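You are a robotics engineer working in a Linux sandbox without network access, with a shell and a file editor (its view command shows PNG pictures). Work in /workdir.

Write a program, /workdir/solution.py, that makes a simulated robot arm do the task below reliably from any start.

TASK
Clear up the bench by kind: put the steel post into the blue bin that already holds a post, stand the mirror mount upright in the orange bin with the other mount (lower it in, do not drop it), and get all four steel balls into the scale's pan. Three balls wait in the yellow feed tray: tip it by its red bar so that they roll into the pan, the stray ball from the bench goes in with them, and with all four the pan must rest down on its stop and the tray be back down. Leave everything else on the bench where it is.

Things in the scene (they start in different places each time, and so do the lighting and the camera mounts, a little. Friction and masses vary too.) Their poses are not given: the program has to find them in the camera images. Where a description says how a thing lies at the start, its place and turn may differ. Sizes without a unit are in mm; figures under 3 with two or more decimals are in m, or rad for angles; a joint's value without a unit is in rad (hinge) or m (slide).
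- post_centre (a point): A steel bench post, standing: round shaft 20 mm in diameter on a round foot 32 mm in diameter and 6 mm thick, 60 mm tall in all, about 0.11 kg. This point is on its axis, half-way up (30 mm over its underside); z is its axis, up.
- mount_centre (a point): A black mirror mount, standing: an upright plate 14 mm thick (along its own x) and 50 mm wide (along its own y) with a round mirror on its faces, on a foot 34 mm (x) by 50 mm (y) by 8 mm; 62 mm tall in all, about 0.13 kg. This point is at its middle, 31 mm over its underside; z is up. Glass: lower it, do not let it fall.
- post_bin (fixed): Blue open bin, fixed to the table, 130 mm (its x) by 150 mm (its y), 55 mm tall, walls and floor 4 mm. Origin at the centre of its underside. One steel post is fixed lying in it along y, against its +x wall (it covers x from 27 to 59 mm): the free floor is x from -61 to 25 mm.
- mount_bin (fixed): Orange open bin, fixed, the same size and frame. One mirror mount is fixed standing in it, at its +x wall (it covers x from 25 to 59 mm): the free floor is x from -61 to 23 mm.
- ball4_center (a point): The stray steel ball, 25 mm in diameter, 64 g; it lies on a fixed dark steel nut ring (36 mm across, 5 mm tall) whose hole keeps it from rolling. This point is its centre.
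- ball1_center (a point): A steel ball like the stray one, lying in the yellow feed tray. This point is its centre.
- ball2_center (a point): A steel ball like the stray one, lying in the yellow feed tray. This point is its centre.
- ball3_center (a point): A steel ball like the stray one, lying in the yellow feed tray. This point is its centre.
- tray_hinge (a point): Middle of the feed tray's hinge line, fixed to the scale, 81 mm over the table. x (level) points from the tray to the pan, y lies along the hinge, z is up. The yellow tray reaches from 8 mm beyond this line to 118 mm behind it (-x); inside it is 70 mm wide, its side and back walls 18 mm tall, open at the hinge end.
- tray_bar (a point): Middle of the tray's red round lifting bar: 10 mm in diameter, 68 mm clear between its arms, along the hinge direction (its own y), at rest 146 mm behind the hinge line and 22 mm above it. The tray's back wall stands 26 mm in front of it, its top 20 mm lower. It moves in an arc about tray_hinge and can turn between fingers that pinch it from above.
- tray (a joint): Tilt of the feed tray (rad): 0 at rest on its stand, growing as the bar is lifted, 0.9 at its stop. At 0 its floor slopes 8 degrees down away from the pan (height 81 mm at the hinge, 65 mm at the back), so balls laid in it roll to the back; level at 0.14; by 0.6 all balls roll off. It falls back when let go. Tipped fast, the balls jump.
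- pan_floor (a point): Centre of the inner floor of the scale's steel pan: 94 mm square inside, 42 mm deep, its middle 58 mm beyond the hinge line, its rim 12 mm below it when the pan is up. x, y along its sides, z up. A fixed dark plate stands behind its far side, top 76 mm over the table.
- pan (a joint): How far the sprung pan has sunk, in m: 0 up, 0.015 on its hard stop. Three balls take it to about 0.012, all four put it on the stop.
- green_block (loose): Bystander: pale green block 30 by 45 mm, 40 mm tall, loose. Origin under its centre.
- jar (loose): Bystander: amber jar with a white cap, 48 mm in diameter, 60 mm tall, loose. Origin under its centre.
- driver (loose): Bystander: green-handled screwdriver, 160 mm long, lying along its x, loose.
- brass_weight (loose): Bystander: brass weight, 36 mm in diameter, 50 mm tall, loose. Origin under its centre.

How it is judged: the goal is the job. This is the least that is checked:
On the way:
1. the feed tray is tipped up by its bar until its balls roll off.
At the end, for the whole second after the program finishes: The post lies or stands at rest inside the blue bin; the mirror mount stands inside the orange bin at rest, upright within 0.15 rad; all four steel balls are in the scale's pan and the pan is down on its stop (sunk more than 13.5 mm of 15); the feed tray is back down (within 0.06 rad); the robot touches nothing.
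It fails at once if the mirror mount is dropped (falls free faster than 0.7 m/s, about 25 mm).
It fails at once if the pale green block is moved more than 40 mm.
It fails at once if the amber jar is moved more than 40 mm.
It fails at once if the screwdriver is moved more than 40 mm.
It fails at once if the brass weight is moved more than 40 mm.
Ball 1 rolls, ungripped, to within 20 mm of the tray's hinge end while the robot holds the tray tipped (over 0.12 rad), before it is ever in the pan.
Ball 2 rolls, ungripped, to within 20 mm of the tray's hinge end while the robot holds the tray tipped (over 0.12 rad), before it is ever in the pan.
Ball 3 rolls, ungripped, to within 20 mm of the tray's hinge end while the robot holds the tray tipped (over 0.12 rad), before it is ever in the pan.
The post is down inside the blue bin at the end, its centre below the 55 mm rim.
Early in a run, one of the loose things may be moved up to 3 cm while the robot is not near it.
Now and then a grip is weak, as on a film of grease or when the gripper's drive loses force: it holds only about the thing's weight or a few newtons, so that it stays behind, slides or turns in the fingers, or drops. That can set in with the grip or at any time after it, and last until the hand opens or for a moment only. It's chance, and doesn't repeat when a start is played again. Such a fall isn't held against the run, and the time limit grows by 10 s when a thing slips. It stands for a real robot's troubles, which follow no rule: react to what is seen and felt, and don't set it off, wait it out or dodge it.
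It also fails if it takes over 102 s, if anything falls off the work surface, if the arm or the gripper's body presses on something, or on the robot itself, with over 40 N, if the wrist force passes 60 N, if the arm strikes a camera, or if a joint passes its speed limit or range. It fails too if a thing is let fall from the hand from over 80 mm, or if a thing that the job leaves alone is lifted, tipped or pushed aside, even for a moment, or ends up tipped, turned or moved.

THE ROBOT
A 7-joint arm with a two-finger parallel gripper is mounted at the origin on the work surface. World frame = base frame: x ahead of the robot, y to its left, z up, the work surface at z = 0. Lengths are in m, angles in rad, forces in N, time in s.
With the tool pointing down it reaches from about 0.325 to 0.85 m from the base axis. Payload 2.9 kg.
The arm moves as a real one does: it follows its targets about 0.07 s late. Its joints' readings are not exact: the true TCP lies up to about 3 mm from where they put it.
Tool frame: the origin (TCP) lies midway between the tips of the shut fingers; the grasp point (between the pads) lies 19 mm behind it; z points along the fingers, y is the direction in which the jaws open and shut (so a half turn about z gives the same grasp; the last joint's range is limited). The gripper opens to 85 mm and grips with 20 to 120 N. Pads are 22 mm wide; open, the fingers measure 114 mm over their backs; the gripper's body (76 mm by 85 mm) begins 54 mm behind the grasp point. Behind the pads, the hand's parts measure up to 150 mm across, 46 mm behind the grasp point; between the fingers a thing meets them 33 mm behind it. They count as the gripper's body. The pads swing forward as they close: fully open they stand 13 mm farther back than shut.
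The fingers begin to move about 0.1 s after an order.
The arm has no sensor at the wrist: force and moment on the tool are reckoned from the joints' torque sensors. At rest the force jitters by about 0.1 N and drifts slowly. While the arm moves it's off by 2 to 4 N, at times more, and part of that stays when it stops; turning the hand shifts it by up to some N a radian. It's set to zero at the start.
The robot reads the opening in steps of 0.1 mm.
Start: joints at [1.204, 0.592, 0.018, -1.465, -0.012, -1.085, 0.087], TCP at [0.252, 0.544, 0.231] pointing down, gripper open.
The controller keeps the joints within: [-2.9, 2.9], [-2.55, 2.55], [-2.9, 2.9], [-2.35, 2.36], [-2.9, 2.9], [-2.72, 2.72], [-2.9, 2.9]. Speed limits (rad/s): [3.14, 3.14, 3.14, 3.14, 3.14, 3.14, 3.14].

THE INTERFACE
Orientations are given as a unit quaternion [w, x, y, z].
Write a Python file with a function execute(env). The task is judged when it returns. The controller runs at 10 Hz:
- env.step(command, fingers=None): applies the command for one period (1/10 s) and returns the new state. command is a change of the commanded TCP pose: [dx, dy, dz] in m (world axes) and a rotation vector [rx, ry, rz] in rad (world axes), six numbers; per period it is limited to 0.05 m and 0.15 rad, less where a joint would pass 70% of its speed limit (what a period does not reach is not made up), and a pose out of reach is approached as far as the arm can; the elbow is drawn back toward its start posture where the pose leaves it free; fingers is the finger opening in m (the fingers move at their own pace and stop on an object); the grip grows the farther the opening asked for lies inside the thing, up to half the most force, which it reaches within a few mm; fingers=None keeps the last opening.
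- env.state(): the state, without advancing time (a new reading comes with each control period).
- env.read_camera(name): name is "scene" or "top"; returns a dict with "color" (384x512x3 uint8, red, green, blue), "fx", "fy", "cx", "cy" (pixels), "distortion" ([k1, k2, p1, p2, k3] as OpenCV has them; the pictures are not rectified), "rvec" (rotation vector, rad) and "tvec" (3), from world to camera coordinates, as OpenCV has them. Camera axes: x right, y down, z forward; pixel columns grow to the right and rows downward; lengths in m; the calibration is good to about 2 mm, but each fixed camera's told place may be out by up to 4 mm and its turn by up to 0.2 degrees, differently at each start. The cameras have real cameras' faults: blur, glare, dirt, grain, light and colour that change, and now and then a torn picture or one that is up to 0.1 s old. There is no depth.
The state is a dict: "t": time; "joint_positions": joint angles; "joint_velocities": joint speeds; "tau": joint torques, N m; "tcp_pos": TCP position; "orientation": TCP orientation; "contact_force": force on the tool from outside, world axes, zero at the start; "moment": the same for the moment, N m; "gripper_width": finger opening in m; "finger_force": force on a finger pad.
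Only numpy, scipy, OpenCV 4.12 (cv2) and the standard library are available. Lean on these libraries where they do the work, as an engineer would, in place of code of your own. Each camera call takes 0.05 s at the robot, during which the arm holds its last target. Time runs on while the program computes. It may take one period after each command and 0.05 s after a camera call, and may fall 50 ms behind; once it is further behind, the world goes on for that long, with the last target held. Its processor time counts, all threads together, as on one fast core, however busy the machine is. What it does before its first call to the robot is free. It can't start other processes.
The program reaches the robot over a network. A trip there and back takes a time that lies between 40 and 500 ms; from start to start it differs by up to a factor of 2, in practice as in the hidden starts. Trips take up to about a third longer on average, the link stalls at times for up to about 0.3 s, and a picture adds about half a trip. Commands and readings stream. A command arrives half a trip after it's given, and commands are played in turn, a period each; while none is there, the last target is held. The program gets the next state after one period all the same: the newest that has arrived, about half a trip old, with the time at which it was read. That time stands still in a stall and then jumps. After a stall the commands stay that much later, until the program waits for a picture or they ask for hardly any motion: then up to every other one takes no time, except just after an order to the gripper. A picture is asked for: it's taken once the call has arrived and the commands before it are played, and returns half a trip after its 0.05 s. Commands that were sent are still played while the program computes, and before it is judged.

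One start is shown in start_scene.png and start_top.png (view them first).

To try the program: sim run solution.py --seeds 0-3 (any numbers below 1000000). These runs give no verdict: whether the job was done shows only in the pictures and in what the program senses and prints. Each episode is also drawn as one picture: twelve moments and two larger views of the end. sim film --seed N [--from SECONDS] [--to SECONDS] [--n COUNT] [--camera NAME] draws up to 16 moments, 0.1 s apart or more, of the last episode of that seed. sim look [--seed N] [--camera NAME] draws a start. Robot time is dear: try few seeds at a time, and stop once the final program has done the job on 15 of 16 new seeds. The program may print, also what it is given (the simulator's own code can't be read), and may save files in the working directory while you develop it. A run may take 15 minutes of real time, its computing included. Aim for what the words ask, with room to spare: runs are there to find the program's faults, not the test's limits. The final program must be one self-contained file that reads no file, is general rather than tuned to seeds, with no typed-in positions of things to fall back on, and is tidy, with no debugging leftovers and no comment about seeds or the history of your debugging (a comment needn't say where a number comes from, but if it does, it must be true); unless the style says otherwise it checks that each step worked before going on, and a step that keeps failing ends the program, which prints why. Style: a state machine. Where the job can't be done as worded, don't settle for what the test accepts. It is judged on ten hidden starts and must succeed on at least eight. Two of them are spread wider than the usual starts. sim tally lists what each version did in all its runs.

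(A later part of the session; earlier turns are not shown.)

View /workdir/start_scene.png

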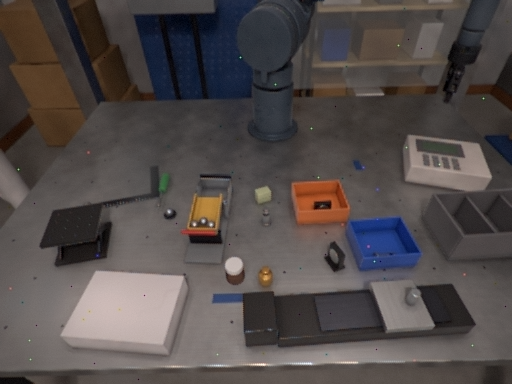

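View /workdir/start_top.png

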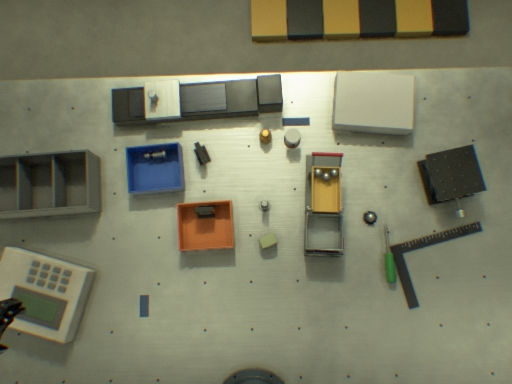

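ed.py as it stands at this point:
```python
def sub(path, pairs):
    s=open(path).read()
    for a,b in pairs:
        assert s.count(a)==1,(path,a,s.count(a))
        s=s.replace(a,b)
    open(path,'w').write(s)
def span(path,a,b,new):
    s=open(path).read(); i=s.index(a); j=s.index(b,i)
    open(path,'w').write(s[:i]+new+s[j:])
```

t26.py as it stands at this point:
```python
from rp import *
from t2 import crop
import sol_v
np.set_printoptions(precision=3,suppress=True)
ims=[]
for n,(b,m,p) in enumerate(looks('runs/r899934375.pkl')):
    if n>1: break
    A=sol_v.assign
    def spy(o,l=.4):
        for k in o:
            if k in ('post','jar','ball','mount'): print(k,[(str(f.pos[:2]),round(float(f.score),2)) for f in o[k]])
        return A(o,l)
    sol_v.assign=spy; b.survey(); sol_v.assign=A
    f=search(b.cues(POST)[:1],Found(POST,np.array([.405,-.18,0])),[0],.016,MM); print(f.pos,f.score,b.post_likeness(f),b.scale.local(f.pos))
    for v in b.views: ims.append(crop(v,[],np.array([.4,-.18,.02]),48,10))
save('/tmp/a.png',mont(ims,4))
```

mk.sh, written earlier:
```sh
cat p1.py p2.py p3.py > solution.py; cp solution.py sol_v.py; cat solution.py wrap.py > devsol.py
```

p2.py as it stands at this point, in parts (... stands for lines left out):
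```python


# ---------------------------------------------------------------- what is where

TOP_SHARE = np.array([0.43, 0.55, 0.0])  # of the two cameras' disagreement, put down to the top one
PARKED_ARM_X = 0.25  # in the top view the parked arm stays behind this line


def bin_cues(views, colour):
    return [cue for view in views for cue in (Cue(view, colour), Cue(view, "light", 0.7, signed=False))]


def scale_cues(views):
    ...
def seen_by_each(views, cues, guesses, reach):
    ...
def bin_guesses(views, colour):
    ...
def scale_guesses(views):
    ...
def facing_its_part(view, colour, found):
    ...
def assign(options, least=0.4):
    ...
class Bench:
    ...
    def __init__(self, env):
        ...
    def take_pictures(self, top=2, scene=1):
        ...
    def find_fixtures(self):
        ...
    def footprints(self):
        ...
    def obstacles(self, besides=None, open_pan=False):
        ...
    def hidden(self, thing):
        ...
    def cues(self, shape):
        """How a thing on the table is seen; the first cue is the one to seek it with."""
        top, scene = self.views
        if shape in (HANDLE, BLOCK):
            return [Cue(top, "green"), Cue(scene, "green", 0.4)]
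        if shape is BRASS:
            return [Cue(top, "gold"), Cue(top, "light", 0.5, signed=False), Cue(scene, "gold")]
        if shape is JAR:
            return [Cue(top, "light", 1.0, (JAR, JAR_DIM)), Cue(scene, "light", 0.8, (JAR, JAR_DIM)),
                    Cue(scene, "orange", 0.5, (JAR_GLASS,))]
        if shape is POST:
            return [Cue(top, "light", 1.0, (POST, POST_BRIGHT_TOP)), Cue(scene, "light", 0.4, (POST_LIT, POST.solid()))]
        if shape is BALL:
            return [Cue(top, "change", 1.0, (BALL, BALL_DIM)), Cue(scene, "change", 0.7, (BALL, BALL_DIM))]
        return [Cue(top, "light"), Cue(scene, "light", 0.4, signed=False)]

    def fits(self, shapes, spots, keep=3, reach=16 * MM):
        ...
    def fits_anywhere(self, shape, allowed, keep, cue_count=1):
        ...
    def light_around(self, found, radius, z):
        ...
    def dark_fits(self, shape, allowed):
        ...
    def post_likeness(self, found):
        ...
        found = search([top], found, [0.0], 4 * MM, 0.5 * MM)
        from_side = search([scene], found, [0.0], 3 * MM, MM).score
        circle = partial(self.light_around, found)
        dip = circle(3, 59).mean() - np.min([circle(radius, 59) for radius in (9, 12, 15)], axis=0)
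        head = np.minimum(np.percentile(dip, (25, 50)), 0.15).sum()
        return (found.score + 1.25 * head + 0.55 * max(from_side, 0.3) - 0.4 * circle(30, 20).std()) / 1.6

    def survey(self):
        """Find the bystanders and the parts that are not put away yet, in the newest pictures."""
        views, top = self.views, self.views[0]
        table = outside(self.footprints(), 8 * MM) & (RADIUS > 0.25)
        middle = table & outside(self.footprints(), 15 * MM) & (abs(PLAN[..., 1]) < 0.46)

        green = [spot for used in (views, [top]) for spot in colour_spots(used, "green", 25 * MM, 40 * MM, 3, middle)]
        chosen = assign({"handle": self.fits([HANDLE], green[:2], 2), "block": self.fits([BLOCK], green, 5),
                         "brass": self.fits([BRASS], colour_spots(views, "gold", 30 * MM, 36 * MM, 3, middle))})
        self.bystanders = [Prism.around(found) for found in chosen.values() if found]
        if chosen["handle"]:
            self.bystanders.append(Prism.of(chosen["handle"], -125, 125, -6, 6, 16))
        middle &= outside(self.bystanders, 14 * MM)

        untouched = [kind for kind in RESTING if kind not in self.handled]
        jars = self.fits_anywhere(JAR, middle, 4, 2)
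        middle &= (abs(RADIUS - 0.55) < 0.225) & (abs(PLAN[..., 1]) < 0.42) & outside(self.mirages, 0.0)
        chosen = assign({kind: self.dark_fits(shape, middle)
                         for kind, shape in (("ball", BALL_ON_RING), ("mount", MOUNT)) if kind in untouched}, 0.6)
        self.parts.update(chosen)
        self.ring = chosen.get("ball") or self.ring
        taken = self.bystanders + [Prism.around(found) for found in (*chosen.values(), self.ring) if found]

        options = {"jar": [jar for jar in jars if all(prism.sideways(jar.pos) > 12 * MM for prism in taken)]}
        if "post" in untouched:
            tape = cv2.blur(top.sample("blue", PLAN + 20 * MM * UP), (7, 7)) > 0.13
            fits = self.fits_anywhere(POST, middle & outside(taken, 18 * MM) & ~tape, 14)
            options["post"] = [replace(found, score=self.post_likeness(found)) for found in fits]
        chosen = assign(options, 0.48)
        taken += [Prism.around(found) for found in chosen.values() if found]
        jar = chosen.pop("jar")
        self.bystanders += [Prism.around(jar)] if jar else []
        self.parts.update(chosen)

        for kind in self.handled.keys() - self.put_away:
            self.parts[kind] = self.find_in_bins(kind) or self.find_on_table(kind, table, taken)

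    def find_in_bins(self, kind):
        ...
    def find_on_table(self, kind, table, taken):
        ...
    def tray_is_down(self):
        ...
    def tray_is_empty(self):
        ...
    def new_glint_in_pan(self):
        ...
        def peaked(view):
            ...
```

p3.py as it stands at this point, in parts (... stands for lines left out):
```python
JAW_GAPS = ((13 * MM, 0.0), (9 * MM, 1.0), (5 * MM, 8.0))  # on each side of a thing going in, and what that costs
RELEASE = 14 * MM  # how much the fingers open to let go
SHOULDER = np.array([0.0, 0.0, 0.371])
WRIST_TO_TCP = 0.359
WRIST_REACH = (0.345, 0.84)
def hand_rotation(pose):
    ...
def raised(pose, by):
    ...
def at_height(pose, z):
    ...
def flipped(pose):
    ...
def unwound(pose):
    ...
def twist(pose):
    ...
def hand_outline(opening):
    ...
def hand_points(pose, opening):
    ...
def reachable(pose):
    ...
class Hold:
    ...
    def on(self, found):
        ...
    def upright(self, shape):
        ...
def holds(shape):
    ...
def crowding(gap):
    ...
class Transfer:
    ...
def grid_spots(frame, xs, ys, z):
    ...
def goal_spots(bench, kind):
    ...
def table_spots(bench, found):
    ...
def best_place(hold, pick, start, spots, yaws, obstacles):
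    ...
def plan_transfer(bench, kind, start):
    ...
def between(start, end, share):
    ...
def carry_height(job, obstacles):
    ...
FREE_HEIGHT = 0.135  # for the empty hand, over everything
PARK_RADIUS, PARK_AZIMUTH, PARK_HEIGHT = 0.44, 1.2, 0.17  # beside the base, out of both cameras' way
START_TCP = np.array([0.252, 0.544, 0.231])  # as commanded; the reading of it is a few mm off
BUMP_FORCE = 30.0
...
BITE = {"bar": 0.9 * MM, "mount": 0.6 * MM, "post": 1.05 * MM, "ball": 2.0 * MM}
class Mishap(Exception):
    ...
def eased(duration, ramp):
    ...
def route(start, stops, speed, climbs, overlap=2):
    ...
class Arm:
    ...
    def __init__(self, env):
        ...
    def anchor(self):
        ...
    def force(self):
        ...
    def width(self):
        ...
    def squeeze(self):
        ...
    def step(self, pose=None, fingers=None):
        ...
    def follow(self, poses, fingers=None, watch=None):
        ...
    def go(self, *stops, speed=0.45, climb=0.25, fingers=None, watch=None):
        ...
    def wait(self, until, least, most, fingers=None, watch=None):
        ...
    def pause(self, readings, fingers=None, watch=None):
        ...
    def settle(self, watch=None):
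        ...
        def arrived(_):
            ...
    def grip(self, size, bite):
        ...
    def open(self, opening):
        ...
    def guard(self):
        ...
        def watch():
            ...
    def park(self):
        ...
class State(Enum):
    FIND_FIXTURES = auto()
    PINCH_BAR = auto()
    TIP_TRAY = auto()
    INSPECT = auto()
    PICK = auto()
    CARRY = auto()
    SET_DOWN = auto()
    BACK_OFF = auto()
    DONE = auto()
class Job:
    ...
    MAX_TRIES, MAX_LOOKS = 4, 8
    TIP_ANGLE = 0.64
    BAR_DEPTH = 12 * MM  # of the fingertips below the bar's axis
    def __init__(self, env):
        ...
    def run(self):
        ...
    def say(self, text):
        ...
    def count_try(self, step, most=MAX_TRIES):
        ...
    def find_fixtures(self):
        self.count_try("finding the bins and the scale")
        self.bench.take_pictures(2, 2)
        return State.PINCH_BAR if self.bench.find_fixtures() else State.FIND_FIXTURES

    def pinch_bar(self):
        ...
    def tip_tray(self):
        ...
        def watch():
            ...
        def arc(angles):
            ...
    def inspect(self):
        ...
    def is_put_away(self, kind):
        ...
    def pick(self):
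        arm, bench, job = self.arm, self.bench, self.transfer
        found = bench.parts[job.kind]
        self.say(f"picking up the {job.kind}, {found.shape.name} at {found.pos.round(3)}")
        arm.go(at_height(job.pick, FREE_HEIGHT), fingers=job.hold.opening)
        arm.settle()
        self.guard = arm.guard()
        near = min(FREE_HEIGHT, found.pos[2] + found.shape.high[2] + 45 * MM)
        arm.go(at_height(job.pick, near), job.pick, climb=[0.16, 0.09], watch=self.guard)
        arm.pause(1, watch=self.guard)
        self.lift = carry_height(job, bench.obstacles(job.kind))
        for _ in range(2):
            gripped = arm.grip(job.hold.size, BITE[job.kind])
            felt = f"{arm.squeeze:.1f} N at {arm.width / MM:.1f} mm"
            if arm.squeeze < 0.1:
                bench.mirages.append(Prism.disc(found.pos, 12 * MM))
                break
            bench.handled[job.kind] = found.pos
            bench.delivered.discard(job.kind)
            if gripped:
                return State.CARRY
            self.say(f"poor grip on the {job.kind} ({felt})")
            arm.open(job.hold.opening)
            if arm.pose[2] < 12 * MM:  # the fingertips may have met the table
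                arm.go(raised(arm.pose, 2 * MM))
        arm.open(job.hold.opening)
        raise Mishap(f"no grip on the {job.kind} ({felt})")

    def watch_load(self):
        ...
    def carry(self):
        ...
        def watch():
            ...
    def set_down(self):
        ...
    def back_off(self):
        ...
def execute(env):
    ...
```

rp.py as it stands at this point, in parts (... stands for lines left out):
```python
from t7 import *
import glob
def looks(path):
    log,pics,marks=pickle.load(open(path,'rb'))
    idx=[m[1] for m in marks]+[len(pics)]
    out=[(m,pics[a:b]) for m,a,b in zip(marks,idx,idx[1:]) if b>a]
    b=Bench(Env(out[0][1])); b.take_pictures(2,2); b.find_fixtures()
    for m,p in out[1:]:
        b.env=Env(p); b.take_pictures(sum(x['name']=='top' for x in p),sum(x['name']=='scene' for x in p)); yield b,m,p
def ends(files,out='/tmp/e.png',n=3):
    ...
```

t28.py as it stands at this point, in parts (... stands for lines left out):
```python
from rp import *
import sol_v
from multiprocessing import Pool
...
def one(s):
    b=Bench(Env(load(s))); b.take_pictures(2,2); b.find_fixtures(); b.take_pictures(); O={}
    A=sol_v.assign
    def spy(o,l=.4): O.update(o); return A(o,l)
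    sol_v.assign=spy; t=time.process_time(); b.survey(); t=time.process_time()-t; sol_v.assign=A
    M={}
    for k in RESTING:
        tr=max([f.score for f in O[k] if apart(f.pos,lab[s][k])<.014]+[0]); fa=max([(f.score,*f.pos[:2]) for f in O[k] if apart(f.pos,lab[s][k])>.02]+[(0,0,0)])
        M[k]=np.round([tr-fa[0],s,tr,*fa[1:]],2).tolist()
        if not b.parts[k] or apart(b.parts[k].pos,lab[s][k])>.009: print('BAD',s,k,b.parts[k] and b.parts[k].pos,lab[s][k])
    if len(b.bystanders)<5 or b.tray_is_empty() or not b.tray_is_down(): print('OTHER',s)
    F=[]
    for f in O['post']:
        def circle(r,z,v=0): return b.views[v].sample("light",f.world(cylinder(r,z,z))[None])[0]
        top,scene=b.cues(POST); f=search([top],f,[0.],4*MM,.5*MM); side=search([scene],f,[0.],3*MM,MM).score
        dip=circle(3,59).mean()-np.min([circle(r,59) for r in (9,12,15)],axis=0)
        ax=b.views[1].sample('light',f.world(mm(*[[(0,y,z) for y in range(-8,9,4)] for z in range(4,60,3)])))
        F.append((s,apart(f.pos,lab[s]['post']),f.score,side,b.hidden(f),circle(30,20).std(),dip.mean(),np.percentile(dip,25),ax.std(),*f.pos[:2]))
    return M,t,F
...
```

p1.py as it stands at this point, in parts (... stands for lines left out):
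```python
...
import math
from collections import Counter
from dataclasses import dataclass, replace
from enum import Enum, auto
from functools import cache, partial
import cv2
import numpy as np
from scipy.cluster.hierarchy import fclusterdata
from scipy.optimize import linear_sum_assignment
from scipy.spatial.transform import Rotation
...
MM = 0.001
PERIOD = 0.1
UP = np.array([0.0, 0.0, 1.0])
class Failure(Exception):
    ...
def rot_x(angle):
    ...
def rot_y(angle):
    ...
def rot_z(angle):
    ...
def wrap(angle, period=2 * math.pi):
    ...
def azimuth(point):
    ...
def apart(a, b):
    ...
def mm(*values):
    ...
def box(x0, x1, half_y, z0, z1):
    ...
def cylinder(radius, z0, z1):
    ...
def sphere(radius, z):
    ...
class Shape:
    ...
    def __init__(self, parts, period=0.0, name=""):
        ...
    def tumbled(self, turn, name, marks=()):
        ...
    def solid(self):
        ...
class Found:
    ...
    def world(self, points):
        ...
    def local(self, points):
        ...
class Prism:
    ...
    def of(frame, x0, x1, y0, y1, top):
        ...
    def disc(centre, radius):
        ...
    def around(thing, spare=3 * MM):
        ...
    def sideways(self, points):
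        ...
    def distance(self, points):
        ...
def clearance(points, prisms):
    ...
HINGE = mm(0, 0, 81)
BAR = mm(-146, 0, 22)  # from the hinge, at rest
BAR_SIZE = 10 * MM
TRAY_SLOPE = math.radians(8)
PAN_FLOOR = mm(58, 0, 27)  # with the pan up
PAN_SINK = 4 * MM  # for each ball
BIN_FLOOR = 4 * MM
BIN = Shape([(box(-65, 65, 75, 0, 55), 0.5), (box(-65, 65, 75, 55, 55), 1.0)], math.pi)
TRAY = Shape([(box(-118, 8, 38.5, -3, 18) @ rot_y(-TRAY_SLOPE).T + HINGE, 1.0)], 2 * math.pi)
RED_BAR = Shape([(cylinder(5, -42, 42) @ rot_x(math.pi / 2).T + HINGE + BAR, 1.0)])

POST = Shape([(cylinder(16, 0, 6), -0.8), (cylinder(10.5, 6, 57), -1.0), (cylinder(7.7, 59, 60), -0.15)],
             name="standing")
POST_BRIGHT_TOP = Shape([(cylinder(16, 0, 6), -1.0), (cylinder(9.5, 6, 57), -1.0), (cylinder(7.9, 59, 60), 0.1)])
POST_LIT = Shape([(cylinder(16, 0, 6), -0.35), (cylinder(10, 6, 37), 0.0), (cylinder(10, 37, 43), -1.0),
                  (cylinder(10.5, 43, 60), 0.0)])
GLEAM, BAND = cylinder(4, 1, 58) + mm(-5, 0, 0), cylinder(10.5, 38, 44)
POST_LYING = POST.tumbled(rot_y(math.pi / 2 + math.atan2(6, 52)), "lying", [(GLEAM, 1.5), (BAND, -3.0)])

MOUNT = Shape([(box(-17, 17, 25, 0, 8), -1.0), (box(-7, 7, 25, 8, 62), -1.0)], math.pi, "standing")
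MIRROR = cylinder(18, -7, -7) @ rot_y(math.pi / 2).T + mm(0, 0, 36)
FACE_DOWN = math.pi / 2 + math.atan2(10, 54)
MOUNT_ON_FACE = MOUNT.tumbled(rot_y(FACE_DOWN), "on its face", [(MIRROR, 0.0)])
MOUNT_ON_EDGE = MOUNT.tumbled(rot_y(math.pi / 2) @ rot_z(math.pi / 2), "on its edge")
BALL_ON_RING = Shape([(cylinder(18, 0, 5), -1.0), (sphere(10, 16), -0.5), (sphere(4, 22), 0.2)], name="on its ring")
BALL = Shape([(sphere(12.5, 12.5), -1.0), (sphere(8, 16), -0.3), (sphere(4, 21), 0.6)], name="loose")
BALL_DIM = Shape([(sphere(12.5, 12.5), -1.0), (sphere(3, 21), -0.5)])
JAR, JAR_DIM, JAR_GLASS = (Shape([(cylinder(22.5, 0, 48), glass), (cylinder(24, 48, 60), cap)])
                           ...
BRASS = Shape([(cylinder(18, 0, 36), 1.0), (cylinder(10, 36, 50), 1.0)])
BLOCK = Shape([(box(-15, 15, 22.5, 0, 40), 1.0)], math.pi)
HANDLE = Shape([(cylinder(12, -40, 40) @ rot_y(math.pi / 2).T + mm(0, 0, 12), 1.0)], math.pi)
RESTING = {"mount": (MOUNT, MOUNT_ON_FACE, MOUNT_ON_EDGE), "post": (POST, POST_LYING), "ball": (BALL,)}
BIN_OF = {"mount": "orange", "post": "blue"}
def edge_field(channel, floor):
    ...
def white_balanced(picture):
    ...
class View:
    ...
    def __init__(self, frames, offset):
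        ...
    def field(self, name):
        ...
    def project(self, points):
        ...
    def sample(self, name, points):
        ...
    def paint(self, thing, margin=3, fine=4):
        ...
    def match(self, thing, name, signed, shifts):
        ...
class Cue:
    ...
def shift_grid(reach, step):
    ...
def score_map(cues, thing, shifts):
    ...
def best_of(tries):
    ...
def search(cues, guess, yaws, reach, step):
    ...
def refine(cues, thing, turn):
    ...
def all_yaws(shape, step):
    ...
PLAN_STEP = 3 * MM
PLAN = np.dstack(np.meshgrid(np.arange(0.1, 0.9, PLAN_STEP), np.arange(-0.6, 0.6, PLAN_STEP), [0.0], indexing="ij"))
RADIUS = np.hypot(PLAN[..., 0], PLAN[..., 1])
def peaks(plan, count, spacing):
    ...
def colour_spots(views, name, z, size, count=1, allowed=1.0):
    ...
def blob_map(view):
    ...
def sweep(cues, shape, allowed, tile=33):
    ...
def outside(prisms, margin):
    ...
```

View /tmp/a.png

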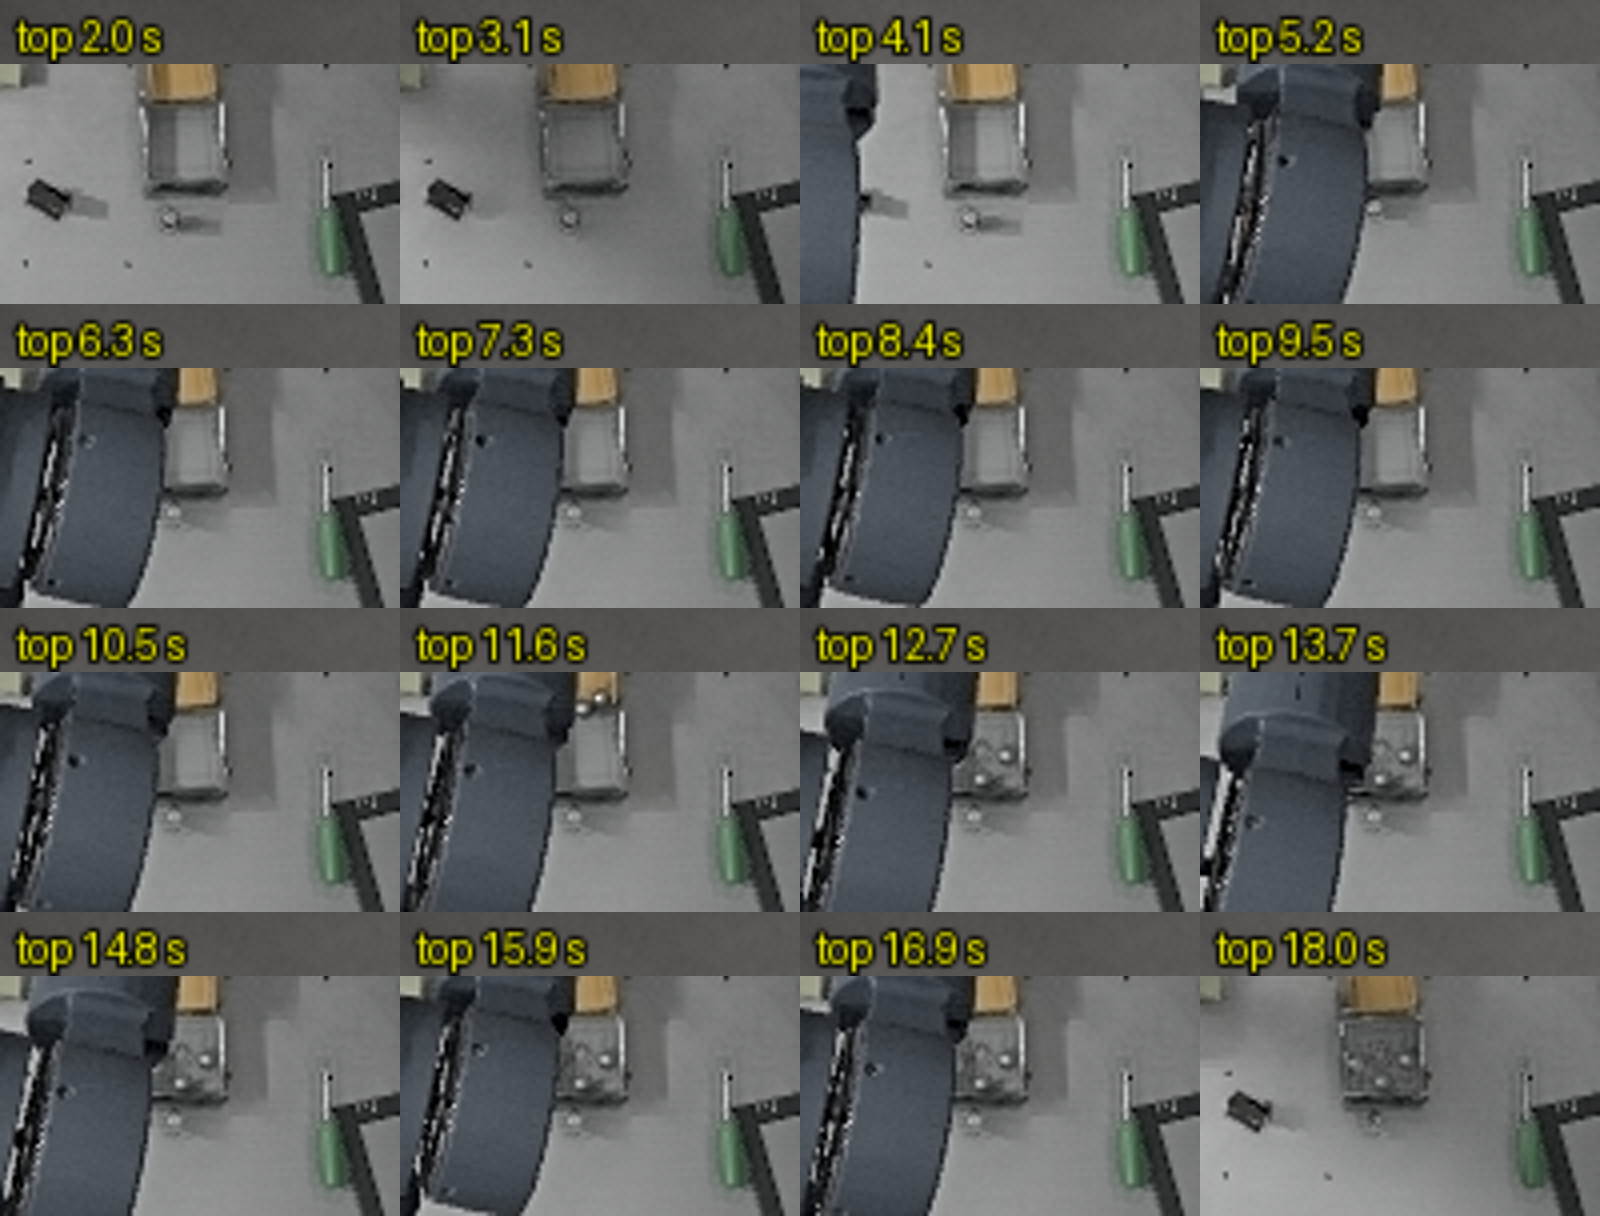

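```bash
cd /workdir && python - <<'E'
from ed import *
span('p2.py','''            tape = cv2.blur''','''        chosen = assign(options, 0.48)''','''            options["post"] = self.post_fits(middle & outside(taken, 18 * MM))
''')
sub('p2.py',[('''    def survey(self):
''','''    def post_fits(self, allowed):
        """Fits of the standing post; those within a nudge of where it was last seen are preferred."""
        tape = cv2.blur(self.views[0].sample("blue", PLAN + 20 * MM * UP), (7, 7)) > 0.13
        near = [Prism.disc(self.parts["post"].pos, NUDGE)] if self.parts["post"] else []
        fits = self.fits_anywhere(POST, allowed & ~tape, 14) + self.fits_anywhere(POST, allowed & ~outside(near, 0), 5)
        return [replace(found, score=self.post_likeness(found) + 0.15 * (clearance(found.pos[None], near) < 0))
                for found in fits]

    def survey(self):
'''),
('PARKED_ARM_X = 0.25 ','NUDGE = 34 * MM  # how far a loose thing may be moved between two looks\nPARKED_ARM_X = 0.25 ')])
sub('p3.py',[('''        return State.PINCH_BAR if self.bench.find_fixtures() else State.FIND_FIXTURES
''','''        if not self.bench.find_fixtures():
            return State.FIND_FIXTURES
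        self.bench.survey()
        return State.PINCH_BAR
'''),
('''                bench.mirages.append(Prism.disc(found.pos, 12 * MM))
''','''                bench.mirages.append(Prism.disc(found.pos, 12 * MM))
                bench.parts[job.kind] = None
''')])
sub('rp.py',[('b.find_fixtures()\n','b.find_fixtures(); b.survey()\n')])
E
sh mk.sh; python t26.py | grep -v "^jar\|^ball\|^mount"; sed -i 's/b.find_fixtures(); b.take_pictures(); O={}/b.find_fixtures(); b.survey(); b.take_pictures(); O={}/' t28.py; python t28.py
```

```text
post [('[ 0.579 -0.002]', 0.55), ('[0.265 0.305]', 0.47), ('[ 0.709 -0.318]', 0.49), ('[ 0.417 -0.402]', 0.45), ('[ 0.386 -0.413]', 0.36), ('[ 0.606 -0.252]', 0.42), ('[0.567 0.387]', 0.35), ('[ 0.742 -0.09 ]', 0.33), ('[ 0.565 -0.3  ]', 0.37), ('[0.709 0.033]', 0.41), ('[ 0.657 -0.248]', 0.35), ('[ 0.471 -0.267]', 0.34), ('[ 0.563 -0.254]', 0.34), ('[ 0.413 -0.079]', 0.31), ('[ 0.394 -0.2  ]', 0.34)]
[ 0.41  -0.184  0.   ] 0.2809932231903076 0.4292137321084738 [ 0.138 -0.01   0.   ]
post [('[ 0.579 -0.002]', 0.68), ('[0.264 0.306]', 0.47), ('[ 0.417 -0.403]', 0.45), ('[ 0.708 -0.319]', 0.47), ('[0.567 0.387]', 0.35), ('[ 0.602 -0.252]', 0.39), ('[0.708 0.034]', 0.42), ('[ 0.742 -0.09 ]', 0.33), ('[ 0.572 -0.314]', 0.38), ('[ 0.466 -0.267]', 0.36), ('[ 0.659 -0.248]', 0.37), ('[ 0.563 -0.254]', 0.34), ('[0.562 0.091]', 0.28), ('[ 0.504 -0.266]', 0.41), ('[ 0.579 -0.002]', 0.68)]
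[ 0.41  -0.184  0.   ] 0.2798477113246918 0.42922102436423304 [ 0.138 -0.01   0.   ]
mount [[0.19, 36.0, 0.96, 0.4, -0.07], [0.19, 56.0, 0.87, 0.42, -0.42], [0.2, 95.0, 0.95, 0.36, -0.41], [0.21, 7.0, 1.06, 0.28, 0.31], [0.21, 28.0, 0.91, 0.42, -0.42], [0.22, 79.0, 0.93, 0.42, -0.42]]
post [[0.21, 40.0, 0.74, 0.38, -0.13], [0.23, 70.0, 0.91, 0.28, 0.3], [0.23, 77.0, 0.79, 0.29, 0.3], [0.25, 38.0, 0.79, 0.71, -0.08], [0.25, 71.0, 0.83, 0.27, 0.3], [0.25, 88.0, 0.81, 0.42, -0.41]]
ball [[0.03, 0.0, 0.9, 0.43, -0.12], [0.07, 53.0, 0.86, 0.55, 0.05], [0.11, 87.0, 0.93, 0.7, 0.03], [0.15, 89.0, 0.94, 0.43, -0.01], [0.16, 21.0, 1.04, 0.4, -0.15], [0.18, 28.0, 0.99, 0.43, -0.13]]
time 1.3108023478144333
```

```bash
cd /workdir && cat > t32.py <<'E'
from rp import *
np.set_printoptions(precision=2,suppress=True,linewidth=200)
b,m,p=next(looks('runs/r899934375.pkl')); T=b.views[0]
V=[POST,POST_BRIGHT_TOP,Shape([(cylinder(16,0,6),-.25),(cylinder(10.5,6,57),-1.),(cylinder(7.5,59,60),.4)]),Shape([(cylinder(16,0,6),-.3),(cylinder(9,59,60),1)])]
for mask in (0,1):
    if mask:
        M=np.ones(T.picture.shape[:2],np.float32); pts=T.project(b.scale.world(box(-165,116,53,0,76)))
        cv2.fillConvexPoly(M,cv2.convexHull(pts.round().astype(np.int32)),0); M=cv2.erode(M,np.ones((3,3)))
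        s,u,e=T.field('light'); T.fields['light']=(s*M[...,None],u*M[...,None],(e-.002)*M+.002)
    for v in V:
        f=search([Cue(T,'light',1,(v,))],Found(POST,np.array([.398,-.178,0])),[0],.03,MM)
        g=search([Cue(T,'light',1,(v,))],Found(POST,np.array([.41,-.184,0])),[0],.004,MM); print(mask,(f.pos*1000).round(),round(f.score,2),(g.pos*1000).round(),round(g.score,2))
E
python t32.py
```

```text
0 [ 427. -202.    0.] 0.36 [ 409. -185.    0.] 0.17
0 [ 427. -202.    0.] 0.35 [ 410. -184.    0.] 0.27
0 [ 428. -201.    0.] 0.3 [ 408. -183.    0.] 0.28
0 [ 411. -180.    0.] 0.61 [ 410. -180.    0.] 0.62
1 [ 418. -208.    0.] 0.39 [ 410. -185.    0.] 0.18
1 [ 418. -208.    0.] 0.39 [ 411. -184.    0.] 0.29
1 [ 417. -207.    0.] 0.36 [ 408. -183.    0.] 0.28
1 [ 411. -180.    0.] 0.64 [ 411. -180.    0.] 0.64
```

```bash
cd /workdir && python - <<'E'
from ed import *
sub('p1.py',[('POST_LIT = ','POST_PALE = Shape([(cylinder(16, 0, 6), -0.3), (cylinder(9, 59, 60), 1.0)])\nPOST_LIT = ')])
sub('p2.py',[('''            return [Cue(top, "light", 1.0, (POST, POST_BRIGHT_TOP)), Cue(scene, "light", 0.4, (POST_LIT, POST.solid()))]''',
'''            return [Cue(top, "light", 1.0, (POST, POST_BRIGHT_TOP, POST_PALE)),
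                    Cue(scene, "light", 0.4, (POST_LIT, POST.solid()))]''')])
E
sh mk.sh; python t26.py | grep "^post" | cut -c1-700; sed 's/b.find_fixtures(); b.survey(); /b.find_fixtures(); /' t28.py > t28b.py; python t28b.py;  python t21.py runs/r995133507.pkl runs/r38262782.pkl runs/r78907609.pkl runs/r469558426.pkl | sed "s/'//g; s/array//g"| grep "post" | cut -c1-220
```

```text
post [('[ 0.579 -0.002]', 0.55), ('[0.265 0.305]', 0.47), ('[ 0.41 -0.18]', 0.79), ('[ 0.709 -0.318]', 0.49), ('[ 0.417 -0.402]', 0.45), ('[ 0.393 -0.41 ]', 0.35), ('[ 0.606 -0.252]', 0.42), ('[0.567 0.387]', 0.35), ('[ 0.742 -0.09 ]', 0.33), ('[ 0.565 -0.3  ]', 0.37), ('[0.709 0.033]', 0.41), ('[ 0.66  -0.248]', 0.37), ('[ 0.471 -0.267]', 0.34), ('[ 0.413 -0.079]', 0.31), ('[ 0.41 -0.18]', 0.79)]
post [('[ 0.579 -0.002]', 0.53), ('[0.264 0.306]', 0.47), ('[ 0.41 -0.18]', 0.79), ('[ 0.417 -0.403]', 0.45), ('[ 0.708 -0.319]', 0.47), ('[0.567 0.387]', 0.35), ('[ 0.602 -0.252]', 0.39), ('[0.708 0.034]', 0.42), ('[ 0.742 -0.09 ]', 0.33), ('[ 0.572 -0.314]', 0.38), ('[ 0.66  -0.248]', 0.37), ('[ 0.466 -0.267]', 0.36), ('[ 0.563 -0.254]', 0.34), ('[0.241 0.412]', 0.35), ('[ 0.41 -0.18]', 0.79), ('[ 0.415 -0.212]', 0.43)]
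mount [[0.19, 36.0, 0.96, 0.4, -0.07], [0.19, 56.0, 0.87, 0.42, -0.42], [0.2, 95.0, 0.95, 0.36, -0.41], [0.21, 7.0, 1.06, 0.28, 0.31], [0.21, 28.0, 0.91, 0.42, -0.42], [0.22, 79.0, 0.93, 0.42, -0.42]]
post [[0.05, 5.0, 0.72, 0.76, -0.13], [0.06, 40.0, 0.59, 0.38, -0.13], [0.08, 70.0, 0.76, 0.28, 0.3], [0.08, 77.0, 0.64, 0.29, 0.3], [0.1, 38.0, 0.64, 0.71, -0.08], [0.1, 50.0, 0.75, 0.66, -0.1]]
ball [[0.03, 0.0, 0.9, 0.43, -0.12], [0.07, 53.0, 0.86, 0.55, 0.05], [0.11, 87.0, 0.93, 0.7, 0.03], [0.15, 89.0, 0.94, 0.43, -0.01], [0.16, 21.0, 1.04, 0.4, -0.15], [0.18, 28.0, 0.99, 0.43, -0.13]]
time 1.3650302019690719
15.2 post (lying, ([ 0.695, -0.032,  0.   ]), 5.1) [[(standing, [0.71, -0.05], 0.5), (lying, [0.7, -0.03], 0.73)]] glint False
17.4 post (lying, ([ 0.695, -0.032,  0.   ]), 5.1) [[(standing, [0.68, -0.01], 0.49), (lying, [0.7, -0.03], 0.73)]] glint False
14.7 post (standing, ([ 0.531, -0.175,  0.   ]), 0.0) [[(standing, [0.53, -0.17], 0.7), (lying, [0.53, -0.18], 0.48)]] glint False
25.5 post (lying, ([ 0.485, -0.006,  0.   ]), 2.3) [[(standing, [0.48, -0.01], 0.48), (standing, [0.51, -0.19], 0.12), (lying, [0.48, -0.01], 0.72), (lying, [0.55, -0.15], 0.18)]] glint False
27.4 post (lying, ([ 0.485, -0.005,  0.   ]), 2.3) [[(standing, [0.48, -0.01], 0.48), (standing, [0.51, -0.19], 0.11), (lying, [0.48, -0.01], 0.73), (lying, [0.51, -0.16], 0.14)]] glint False
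40.6 post (lying, ([0.318, 0.256, 0.004]), 2.95) [[(standing, 0.45), (lying, 0.77), 0.88]] glint False
18.4 post (standing, ([ 0.467, -0.297,  0.   ]), 0.0) [[(standing, [0.47, -0.3], 0.73), (standing, [0.47, -0.3], 0.74), (lying, [0.47, -0.28], 0.48), (lying, [0.47, -0.28], 0.48)]] glint False
29.1 post (lying, ([ 0.486, -0.248,  0.   ]), 1.17) [[(standing, [0.48, -0.25], 0.53), (standing, [0.47, -0.27], 0.48), (lying, [0.49, -0.25], 0.64), (lying, [0.48, -0.28], 0.34)]] glint False
40.5 post (lying, ([ 0.48 , -0.251,  0.   ]), 1.46) [[(standing, [0.48, -0.23], 0.56), (standing, [0.48, -0.23], 0.55), (lying, [0.48, -0.25], 0.68), (lying, [0.48, -0.25], 0.67)]] glint False
42.4 post (lying, ([ 0.48 , -0.251,  0.   ]), 1.46) [[(standing, [0.48, -0.23], 0.55), (standing, [0.48, -0.23], 0.55), (lying, [0.48, -0.25], 0.68), (lying, [0.48, -0.25], 0.68)]] glint False
56.8 post (lying, ([0.652, 0.195, 0.004]), 3.02) [[(standing, 0.49), (lying, 0.89), 0.97]] glint False
55.5 post (lying, ([0.469, 0.26 , 0.   ]), 1.84) [[(standing, [0.46, 0.27], 0.39), (standing, [0.64, 0.05], 0.2), (lying, [0.47, 0.26], 0.56), (lying, [0.61, 0.08], 0.29)]] glint False
57.2 post (lying, ([0.469, 0.261, 0.   ]), 1.84) [[(standing, [0.46, 0.27], 0.37), (standing, [0.59, 0.05], 0.22), (lying, [0.47, 0.26], 0.57), (lying, [0.59, 0.07], 0.29)]] glint False
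```

```bash
cd /workdir && awk 'length>120{print FILENAME": "FNR": "length}' solution.py; sim run solution.py --seeds 130; sim run solution.py --seeds 2000-2003; python - <<'E'
from rp import *
import os
ends(sorted(glob.glob('pics/film_*'),key=os.path.getmtime)[-5:])
E
```

View /tmp/e.png

```text
seed 130: ran (62.76 s, 6.54 s of it while the program computed)
  peaks (forces smoothed over 0.04 s; joint_speed as a share of its limit): {'wrist_N': 18.33, 'joint_speed': 0.32}
  printed:
     17.3 s  tipped the tray
     20.2 s  picking up the mount, standing at [ 0.419 -0.026  0.   ]
     34.3 s  the mount is put away
     34.3 s  picking up the post, standing at [ 0.41 -0.18  0.  ]
     47.6 s  the post is put away
     47.6 s  picking up the ball, on its ring at [0.432 0.07  0.   ]
     59.6 s  the ball is put away
     59.6 s  done
seed 130 drawn, picture: /workdir/pics/film_125_130.png
1 run
seed 2000: ran (66.15 s, 6.33 s of it while the program computed)
  peaks (forces smoothed over 0.04 s; joint_speed as a share of its limit): {'wrist_N': 15.41, 'joint_speed': 0.45}
  printed:
     16.4 s  tipped the tray
     19.1 s  picking up the mount, standing at [0.524 0.025 0.   ]
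     33.2 s  the mount is put away
     33.2 s  picking up the post, standing at [ 0.505 -0.311  0.   ]
     48.5 s  the post is put away
     48.5 s  picking up the ball, on its ring at [ 0.469 -0.091  0.   ]
     63.1 s  the ball is put away
     63.1 s  done
seed 2001: ran (65.64 s, 6.49 s of it while the program computed)
  peaks (forces smoothed over 0.04 s; joint_speed as a share of its limit): {'wrist_N': 23.57, 'joint_speed': 0.41}
  printed:
     16.9 s  tipped the tray
     19.6 s  picking up the mount, standing at [0.531 0.002 0.   ]
     33.9 s  the mount is put away
     33.9 s  picking up the post, standing at [ 0.523 -0.252  0.   ]
     49.9 s  the post is put away
     49.9 s  picking up the ball, on its ring at [0.487 0.068 0.   ]
     62.4 s  the ball is put away
     62.4 s  done
seed 2002: ran (66.72 s, 6.28 s of it while the program computed)
  peaks (forces smoothed over 0.04 s; joint_speed as a share of its limit): {'wrist_N': 18.77, 'joint_speed': 0.28}
  printed:
     18.1 s  tipped the tray
     21.1 s  picking up the mount, standing at [ 0.382 -0.195  0.   ]
     36.9 s  the mount is put away
     36.9 s  picking up the post, standing at [0.599 0.042 0.   ]
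     50.4 s  the post is put away
     50.4 s  picking up the ball, on its ring at [0.55  0.042 0.   ]
     63.2 s  the ball is put away
     63.2 s  done
seed 2003: ran (68.5 s, 6.46 s of it while the program computed)
  peaks (forces smoothed over 0.04 s; joint_speed as a share of its limit): {'wrist_N': 16.95, 'joint_speed': 0.37}
  printed:
     17.8 s  tipped the tray
     20.7 s  picking up the mount, standing at [0.471 0.032 0.   ]
     34.9 s  the mount is put away
     34.9 s  picking up the post, standing at [ 0.354 -0.33   0.   ]
     50.9 s  the post is put away
     50.9 s  picking up the ball, on its ring at [ 0.425 -0.039  0.   ]
     64.9 s  the ball is put away
     64.9 s  done
seed 2000 drawn, picture: /workdir/pics/film_129_2000.png
seed 2001 drawn, picture: /workdir/pics/film_129_2001.png
seed 2002 drawn, picture: /workdir/pics/film_129_2002.png
seed 2003 drawn, picture: /workdir/pics/film_129_2003.png
4 run
```

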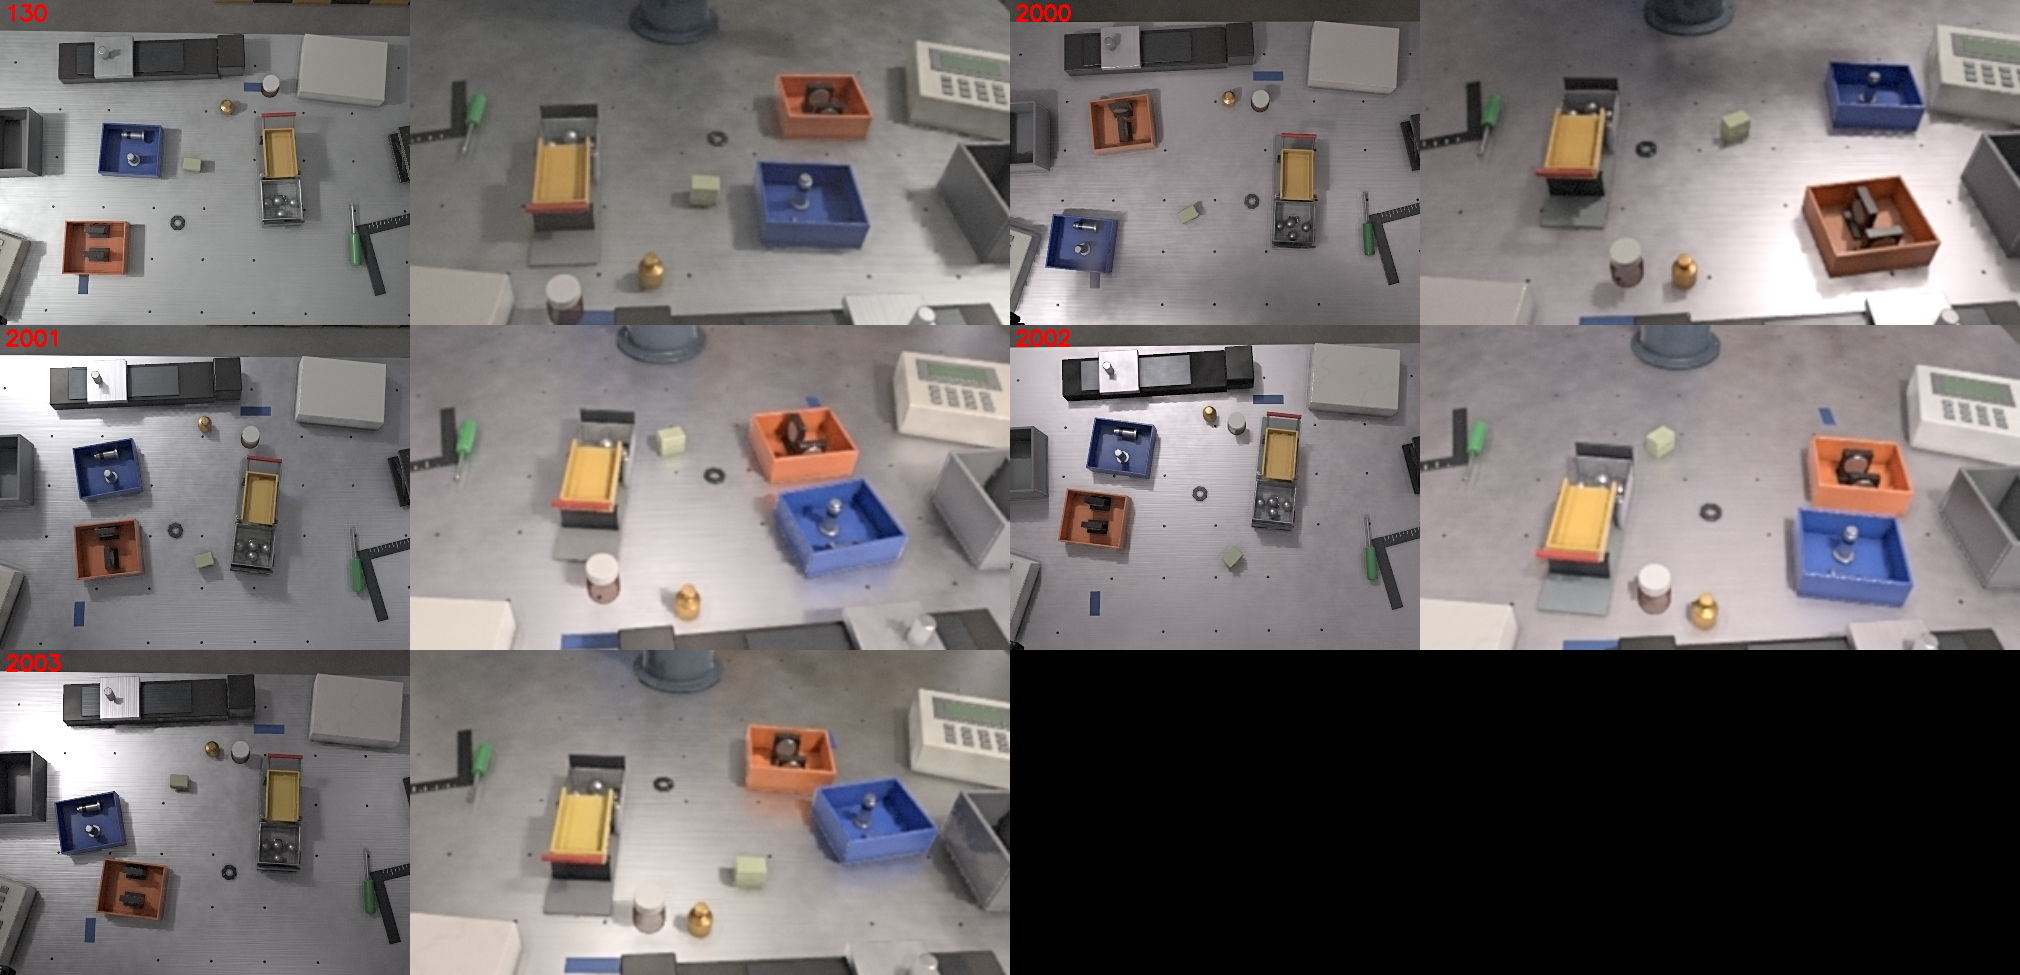

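```bash
cd /workdir && sed -n '/    def fits_anywhere/,/    def find_in_bins/p' solution.py; sed -n '/^def holds/,/^def crowding/p;/^def plan_transfer/,/^def between/p' solution.py; grep -n "#" solution.py | grep -v "# ----"; grep -n "import\|open(" solution.py
```

```text
    def fits_anywhere(self, shape, allowed, keep, cue_count=1):
        spots = peaks(sweep(self.cues(shape)[:cue_count], shape, allowed), keep, 20 * MM)
        return [found for found in self.fits([shape], spots, keep, 4 * MM)
                if clearance(found.pos[None], self.footprints()) > 10 * MM
                and clearance(found.pos[None], self.mirages) > 0]

    def light_around(self, found, radius, z):
        """The top view's lightness on a circle about a thing's axis, which is given in mm."""
        return self.views[0].sample("light", found.world(cylinder(radius, z, z))[None])[0]

    def dark_fits(self, shape, allowed):
        """Fits of a black thing: being darker than the table round it counts besides the outline."""
        fits = self.fits_anywhere(shape, allowed, 4)
        for found in fits:
            darker = np.median(self.light_around(found, 38, 0)) - np.median(self.light_around(found, 15, 5))
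            found.score += 0.3 * min(darker, 0.7)
        return fits

    def post_likeness(self, found):
        """The post is faint, so besides its outline: is its head lighter than the ring round it, on plain table?"""
        top, scene = self.cues(POST)
        found = search([top], found, [0.0], 4 * MM, 0.5 * MM)
        from_side = search([scene], found, [0.0], 3 * MM, MM).score
        circle = partial(self.light_around, found)
        dip = circle(3, 59).mean() - np.min([circle(radius, 59) for radius in (9, 12, 15)], axis=0)
        head = np.minimum(np.percentile(dip, (25, 50)), 0.15).sum()
        return (found.score + 1.25 * head + 0.55 * max(from_side, 0.3) - 0.4 * circle(30, 20).std()) / 1.6

    def post_fits(self, allowed):
        """Fits of the standing post; those within a nudge of where it was last seen are preferred."""
        tape = cv2.blur(self.views[0].sample("blue", PLAN + 20 * MM * UP), (7, 7)) > 0.13
        near = [Prism.disc(self.parts["post"].pos, NUDGE)] if self.parts["post"] else []
        fits = self.fits_anywhere(POST, allowed & ~tape, 14) + self.fits_anywhere(POST, allowed & ~outside(near, 0), 5)
        return [replace(found, score=self.post_likeness(found) + 0.15 * (clearance(found.pos[None], near) < 0))
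                for found in fits]

    def survey(self):
        """Find the bystanders and the parts that are not put away yet, in the newest pictures."""
        views, top = self.views, self.views[0]
        table = outside(self.footprints(), 8 * MM) & (RADIUS > 0.25)
        middle = table & outside(self.footprints(), 15 * MM) & (abs(PLAN[..., 1]) < 0.46)

        green = [spot for used in (views, [top]) for spot in colour_spots(used, "green", 25 * MM, 40 * MM, 3, middle)]
        chosen = assign({"handle": self.fits([HANDLE], green[:2], 2), "block": self.fits([BLOCK], green, 5),
                         "brass": self.fits([BRASS], colour_spots(views, "gold", 30 * MM, 36 * MM, 3, middle))})
        self.bystanders = [Prism.around(found) for found in chosen.values() if found]
        if chosen["handle"]:
            self.bystanders.append(Prism.of(chosen["handle"], -125, 125, -6, 6, 16))
        middle &= outside(self.bystanders, 14 * MM)

        untouched = [kind for kind in RESTING if kind not in self.handled]
        jars = self.fits_anywhere(JAR, middle, 4, 2)
        middle &= (abs(RADIUS - 0.55) < 0.225) & (abs(PLAN[..., 1]) < 0.42) & outside(self.mirages, 0.0)
        chosen = assign({kind: self.dark_fits(shape, middle)
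                         for kind, shape in (("ball", BALL_ON_RING), ("mount", MOUNT)) if kind in untouched}, 0.6)
        self.parts.update(chosen)
        self.ring = chosen.get("ball") or self.ring
        taken = self.bystanders + [Prism.around(found) for found in (*chosen.values(), self.ring) if found]

        options = {"jar": [jar for jar in jars if all(prism.sideways(jar.pos) > 12 * MM for prism in taken)]}
        if "post" in untouched:
            options["post"] = self.post_fits(middle & outside(taken, 18 * MM))
        chosen = assign(options, 0.48)
        taken += [Prism.around(found) for found in chosen.values() if found]
        jar = chosen.pop("jar")
        self.bystanders += [Prism.around(jar)] if jar else []
        self.parts.update(chosen)

        for kind in self.handled.keys() - self.put_away:
            self.parts[kind] = self.find_in_bins(kind) or self.find_on_table(kind, table, taken)

    def find_in_bins(self, kind):
def holds(shape):
    """The ways to take hold of a shape."""
    turns = np.arange(12) * math.pi / 12
    depths = ((18, 0.0), (30, 0.3), (41, 0.8))
    if shape is BALL_ON_RING:
        ways = [(0, 0, 9, yaw, 0, 25, 0) for yaw in turns]
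    elif shape is BALL:
        ways = [(-5 * math.sin(tilt) * math.cos(yaw), -5 * math.sin(tilt) * math.sin(yaw), 7 + 3 * abs(tilt),
                 yaw, tilt, 25, 4 * abs(tilt)) for yaw in turns for tilt in (0, -0.3, 0.3)]
    elif shape is POST:
        ways = [(0, 0, z, yaw, 0, 20, cost) for z, cost in depths for yaw in turns]
    elif shape is POST_LYING:
        ways = [(x, 0, 5, 0, 0, 20, abs(x) / 10) for x in (-3, 8, -10, 18)] + [(0, 0, 6, math.pi / 2, 0, 61, 6)]
    elif shape is MOUNT:
        ways = [(0, 0, z, 0, 0, 50, cost) for z, cost in depths]
        ways += [(0, y, z, math.pi / 2, 0, 14, cost + 0.5 + abs(y) / 20) for z, cost in depths for y in (0, -12, 12)]
    elif shape is MOUNT_ON_FACE:
        ways = [(-8, 0, 13, 0, 0.85, 50, 0), (-8, 0, 12, 0, 0.65, 50, 0.5)]
        ways += [(x, 0, 5, 0, 0, 50, 3 + abs(x) / 10) for x in (0, -14, 14)]
    else:
        ways = [(-2, 0, 24, 0, 0.8, 14, 0), (-2, 0, 24, 0, 0.55, 14, 0.5)]
        ways += [(x, 0, 15, 0, 0, 14, 3 + x / 10) for x in (4, 16)]
    return [Hold(shape, np.array([*mm(x, y, z), yaw, tilt]), size * MM, size * MM + 2 * gap, cost + tight)
            for x, y, z, yaw, tilt, size, cost in ways for gap, tight in JAW_GAPS]


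def crowding(gap):
def plan_transfer(bench, kind, start):
    """How to get a part to its goal, or, if it lies badly, to a better place on the table."""
    found = bench.parts[kind]
    obstacles = bench.obstacles(kind)
    picks = []
    for hold in holds(found.shape):
        pick = hold.on(found)
        points = hand_points(pick, hold.opening)
        gap = clearance(points, obstacles)
        if gap > 0 and (reachable(pick) or not pick[4]):
            picks.append((hold.cost + crowding(gap) + 0.1 * abs(wrap(pick[3] - azimuth(pick), math.pi)), hold, pick))
    for _, hold, pick in sorted(picks, key=lambda option: option[0]):
        fallen = kind == "mount" and found.shape is not MOUNT
        after = hold.upright(MOUNT) if fallen and pick[4] else hold
        tries = [] if fallen and not pick[4] else [(True, *goal_spots(bench, kind))]
        if fallen:
            tries.append((False, 0.0, table_spots(bench, found)))
        for to_goal, yaw, spots in tries:
            yaws = yaw - after.pose[3] + np.arange(8) * math.pi / 4
            if spots and not to_goal and not pick[4]:  # lay it crosswise, where a tilted hand can reach it
                spots, yaws = spots[:1], azimuth(spots[0][0]) + np.array([-1.2, 1.2])
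            best = best_place(after, pick, start, spots, yaws, bench.obstacles(kind, open_pan=kind == "ball"))
            if best:
                _, pick, place = best
                load = (found.world(found.shape.points) - pick[:3]) @ hand_rotation(pick)
                return Transfer(kind, hold, pick, place, load, to_goal)
    raise Failure(f"there is no room to move the {kind}, which is {found.shape.name} at {found.pos.round(3)}")


def between(start, end, share):
168:BAR = mm(-146, 0, 22)  # from the hinge, at rest
171:PAN_FLOOR = mm(58, 0, 27)  # with the pan up
172:PAN_SINK = 4 * MM  # for each ball
405:TOP_SHARE = np.array([0.43, 0.55, 0.0])  # of the two cameras' disagreement, put down to the top one
406:NUDGE = 34 * MM  # how far a loose thing may be moved between two looks
407:PARKED_ARM_X = 0.25  # in the top view the parked arm stays behind this line
467:        self.before = []  # the views from before the part in hand was first touched
471:        self.handled = {}  # kind -> where the hand last had it
472:        self.delivered = set()  # felt between the fingers until they opened at the goal
473:        self.put_away = set()  # checked afterwards
474:        self.mirages = []  # places where the fingers closed on nothing
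505:        prisms = [Prism.of(scale, -122, 9, -40, 40, 100),  # tray
506:                  Prism.of(scale, -152, -122, -43, 43, 108),  # bar
507:                  Prism.of(scale, -8, 8, -52, 52, 88),  # hinge
508:                  Prism.of(scale, -105, -75, -50, 50, 68),  # stand
509:                  Prism.of(scale, -165, 9, -52, 52, 10),  # base
510:                  Prism.of(scale, 105, 116, -52, 52, 76)]  # plate behind the pan
694:# A pose is (x, y, z, yaw, tilt): the jaws stay level, and tilt turns the hand about their axis.
696:JAW_GAPS = ((13 * MM, 0.0), (9 * MM, 1.0), (5 * MM, 8.0))  # on each side of a thing going in, and what that costs
697:RELEASE = 14 * MM  # how much the fingers open to let go
811:    load: np.ndarray  # points of the thing, in the tool frame
874:            if spots and not to_goal and not pick[4]:  # lay it crosswise, where a tilted hand can reach it
908:FREE_HEIGHT = 0.135  # for the empty hand, over everything
909:PARK_RADIUS, PARK_AZIMUTH, PARK_HEIGHT = 0.44, 1.2, 0.17  # beside the base, out of both cameras' way
910:START_TCP = np.array([0.252, 0.544, 0.231])  # as commanded; the reading of it is a few mm off
912:# How far inside a thing the opening is asked for, for 15 to 20 N on the pads. That holds over ten times the weight,
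913:# and lets a thing that touches down early slide in the fingers well below the wrist's force limit.
1075:    BAR_DEPTH = 12 * MM  # of the fingertips below the bar's axis
1178:            bench.parts[kind] = bench.ring  # a full ring and an empty one look much alike; the fingers can tell
1227:            if arm.pose[2] < 12 * MM:  # the fingertips may have met the table
7:import math
8:from collections import Counter
9:from dataclasses import dataclass, replace
10:from enum import Enum, auto
11:from functools import cache, partial
13:import cv2
14:import numpy as np
15:from scipy.cluster.hierarchy import fclusterdata
16:from scipy.optimize import linear_sum_assignment
17:from scipy.spatial.transform import Rotation
1037:    def open(self, opening):
1156:        arm.open(BAR_SIZE + 18 * MM)
1226:            arm.open(job.hold.opening)
1229:        arm.open(job.hold.opening)
1253:        arm.open(job.hold.size + RELEASE)
1271:            arm.open(arm.width + RELEASE)
```

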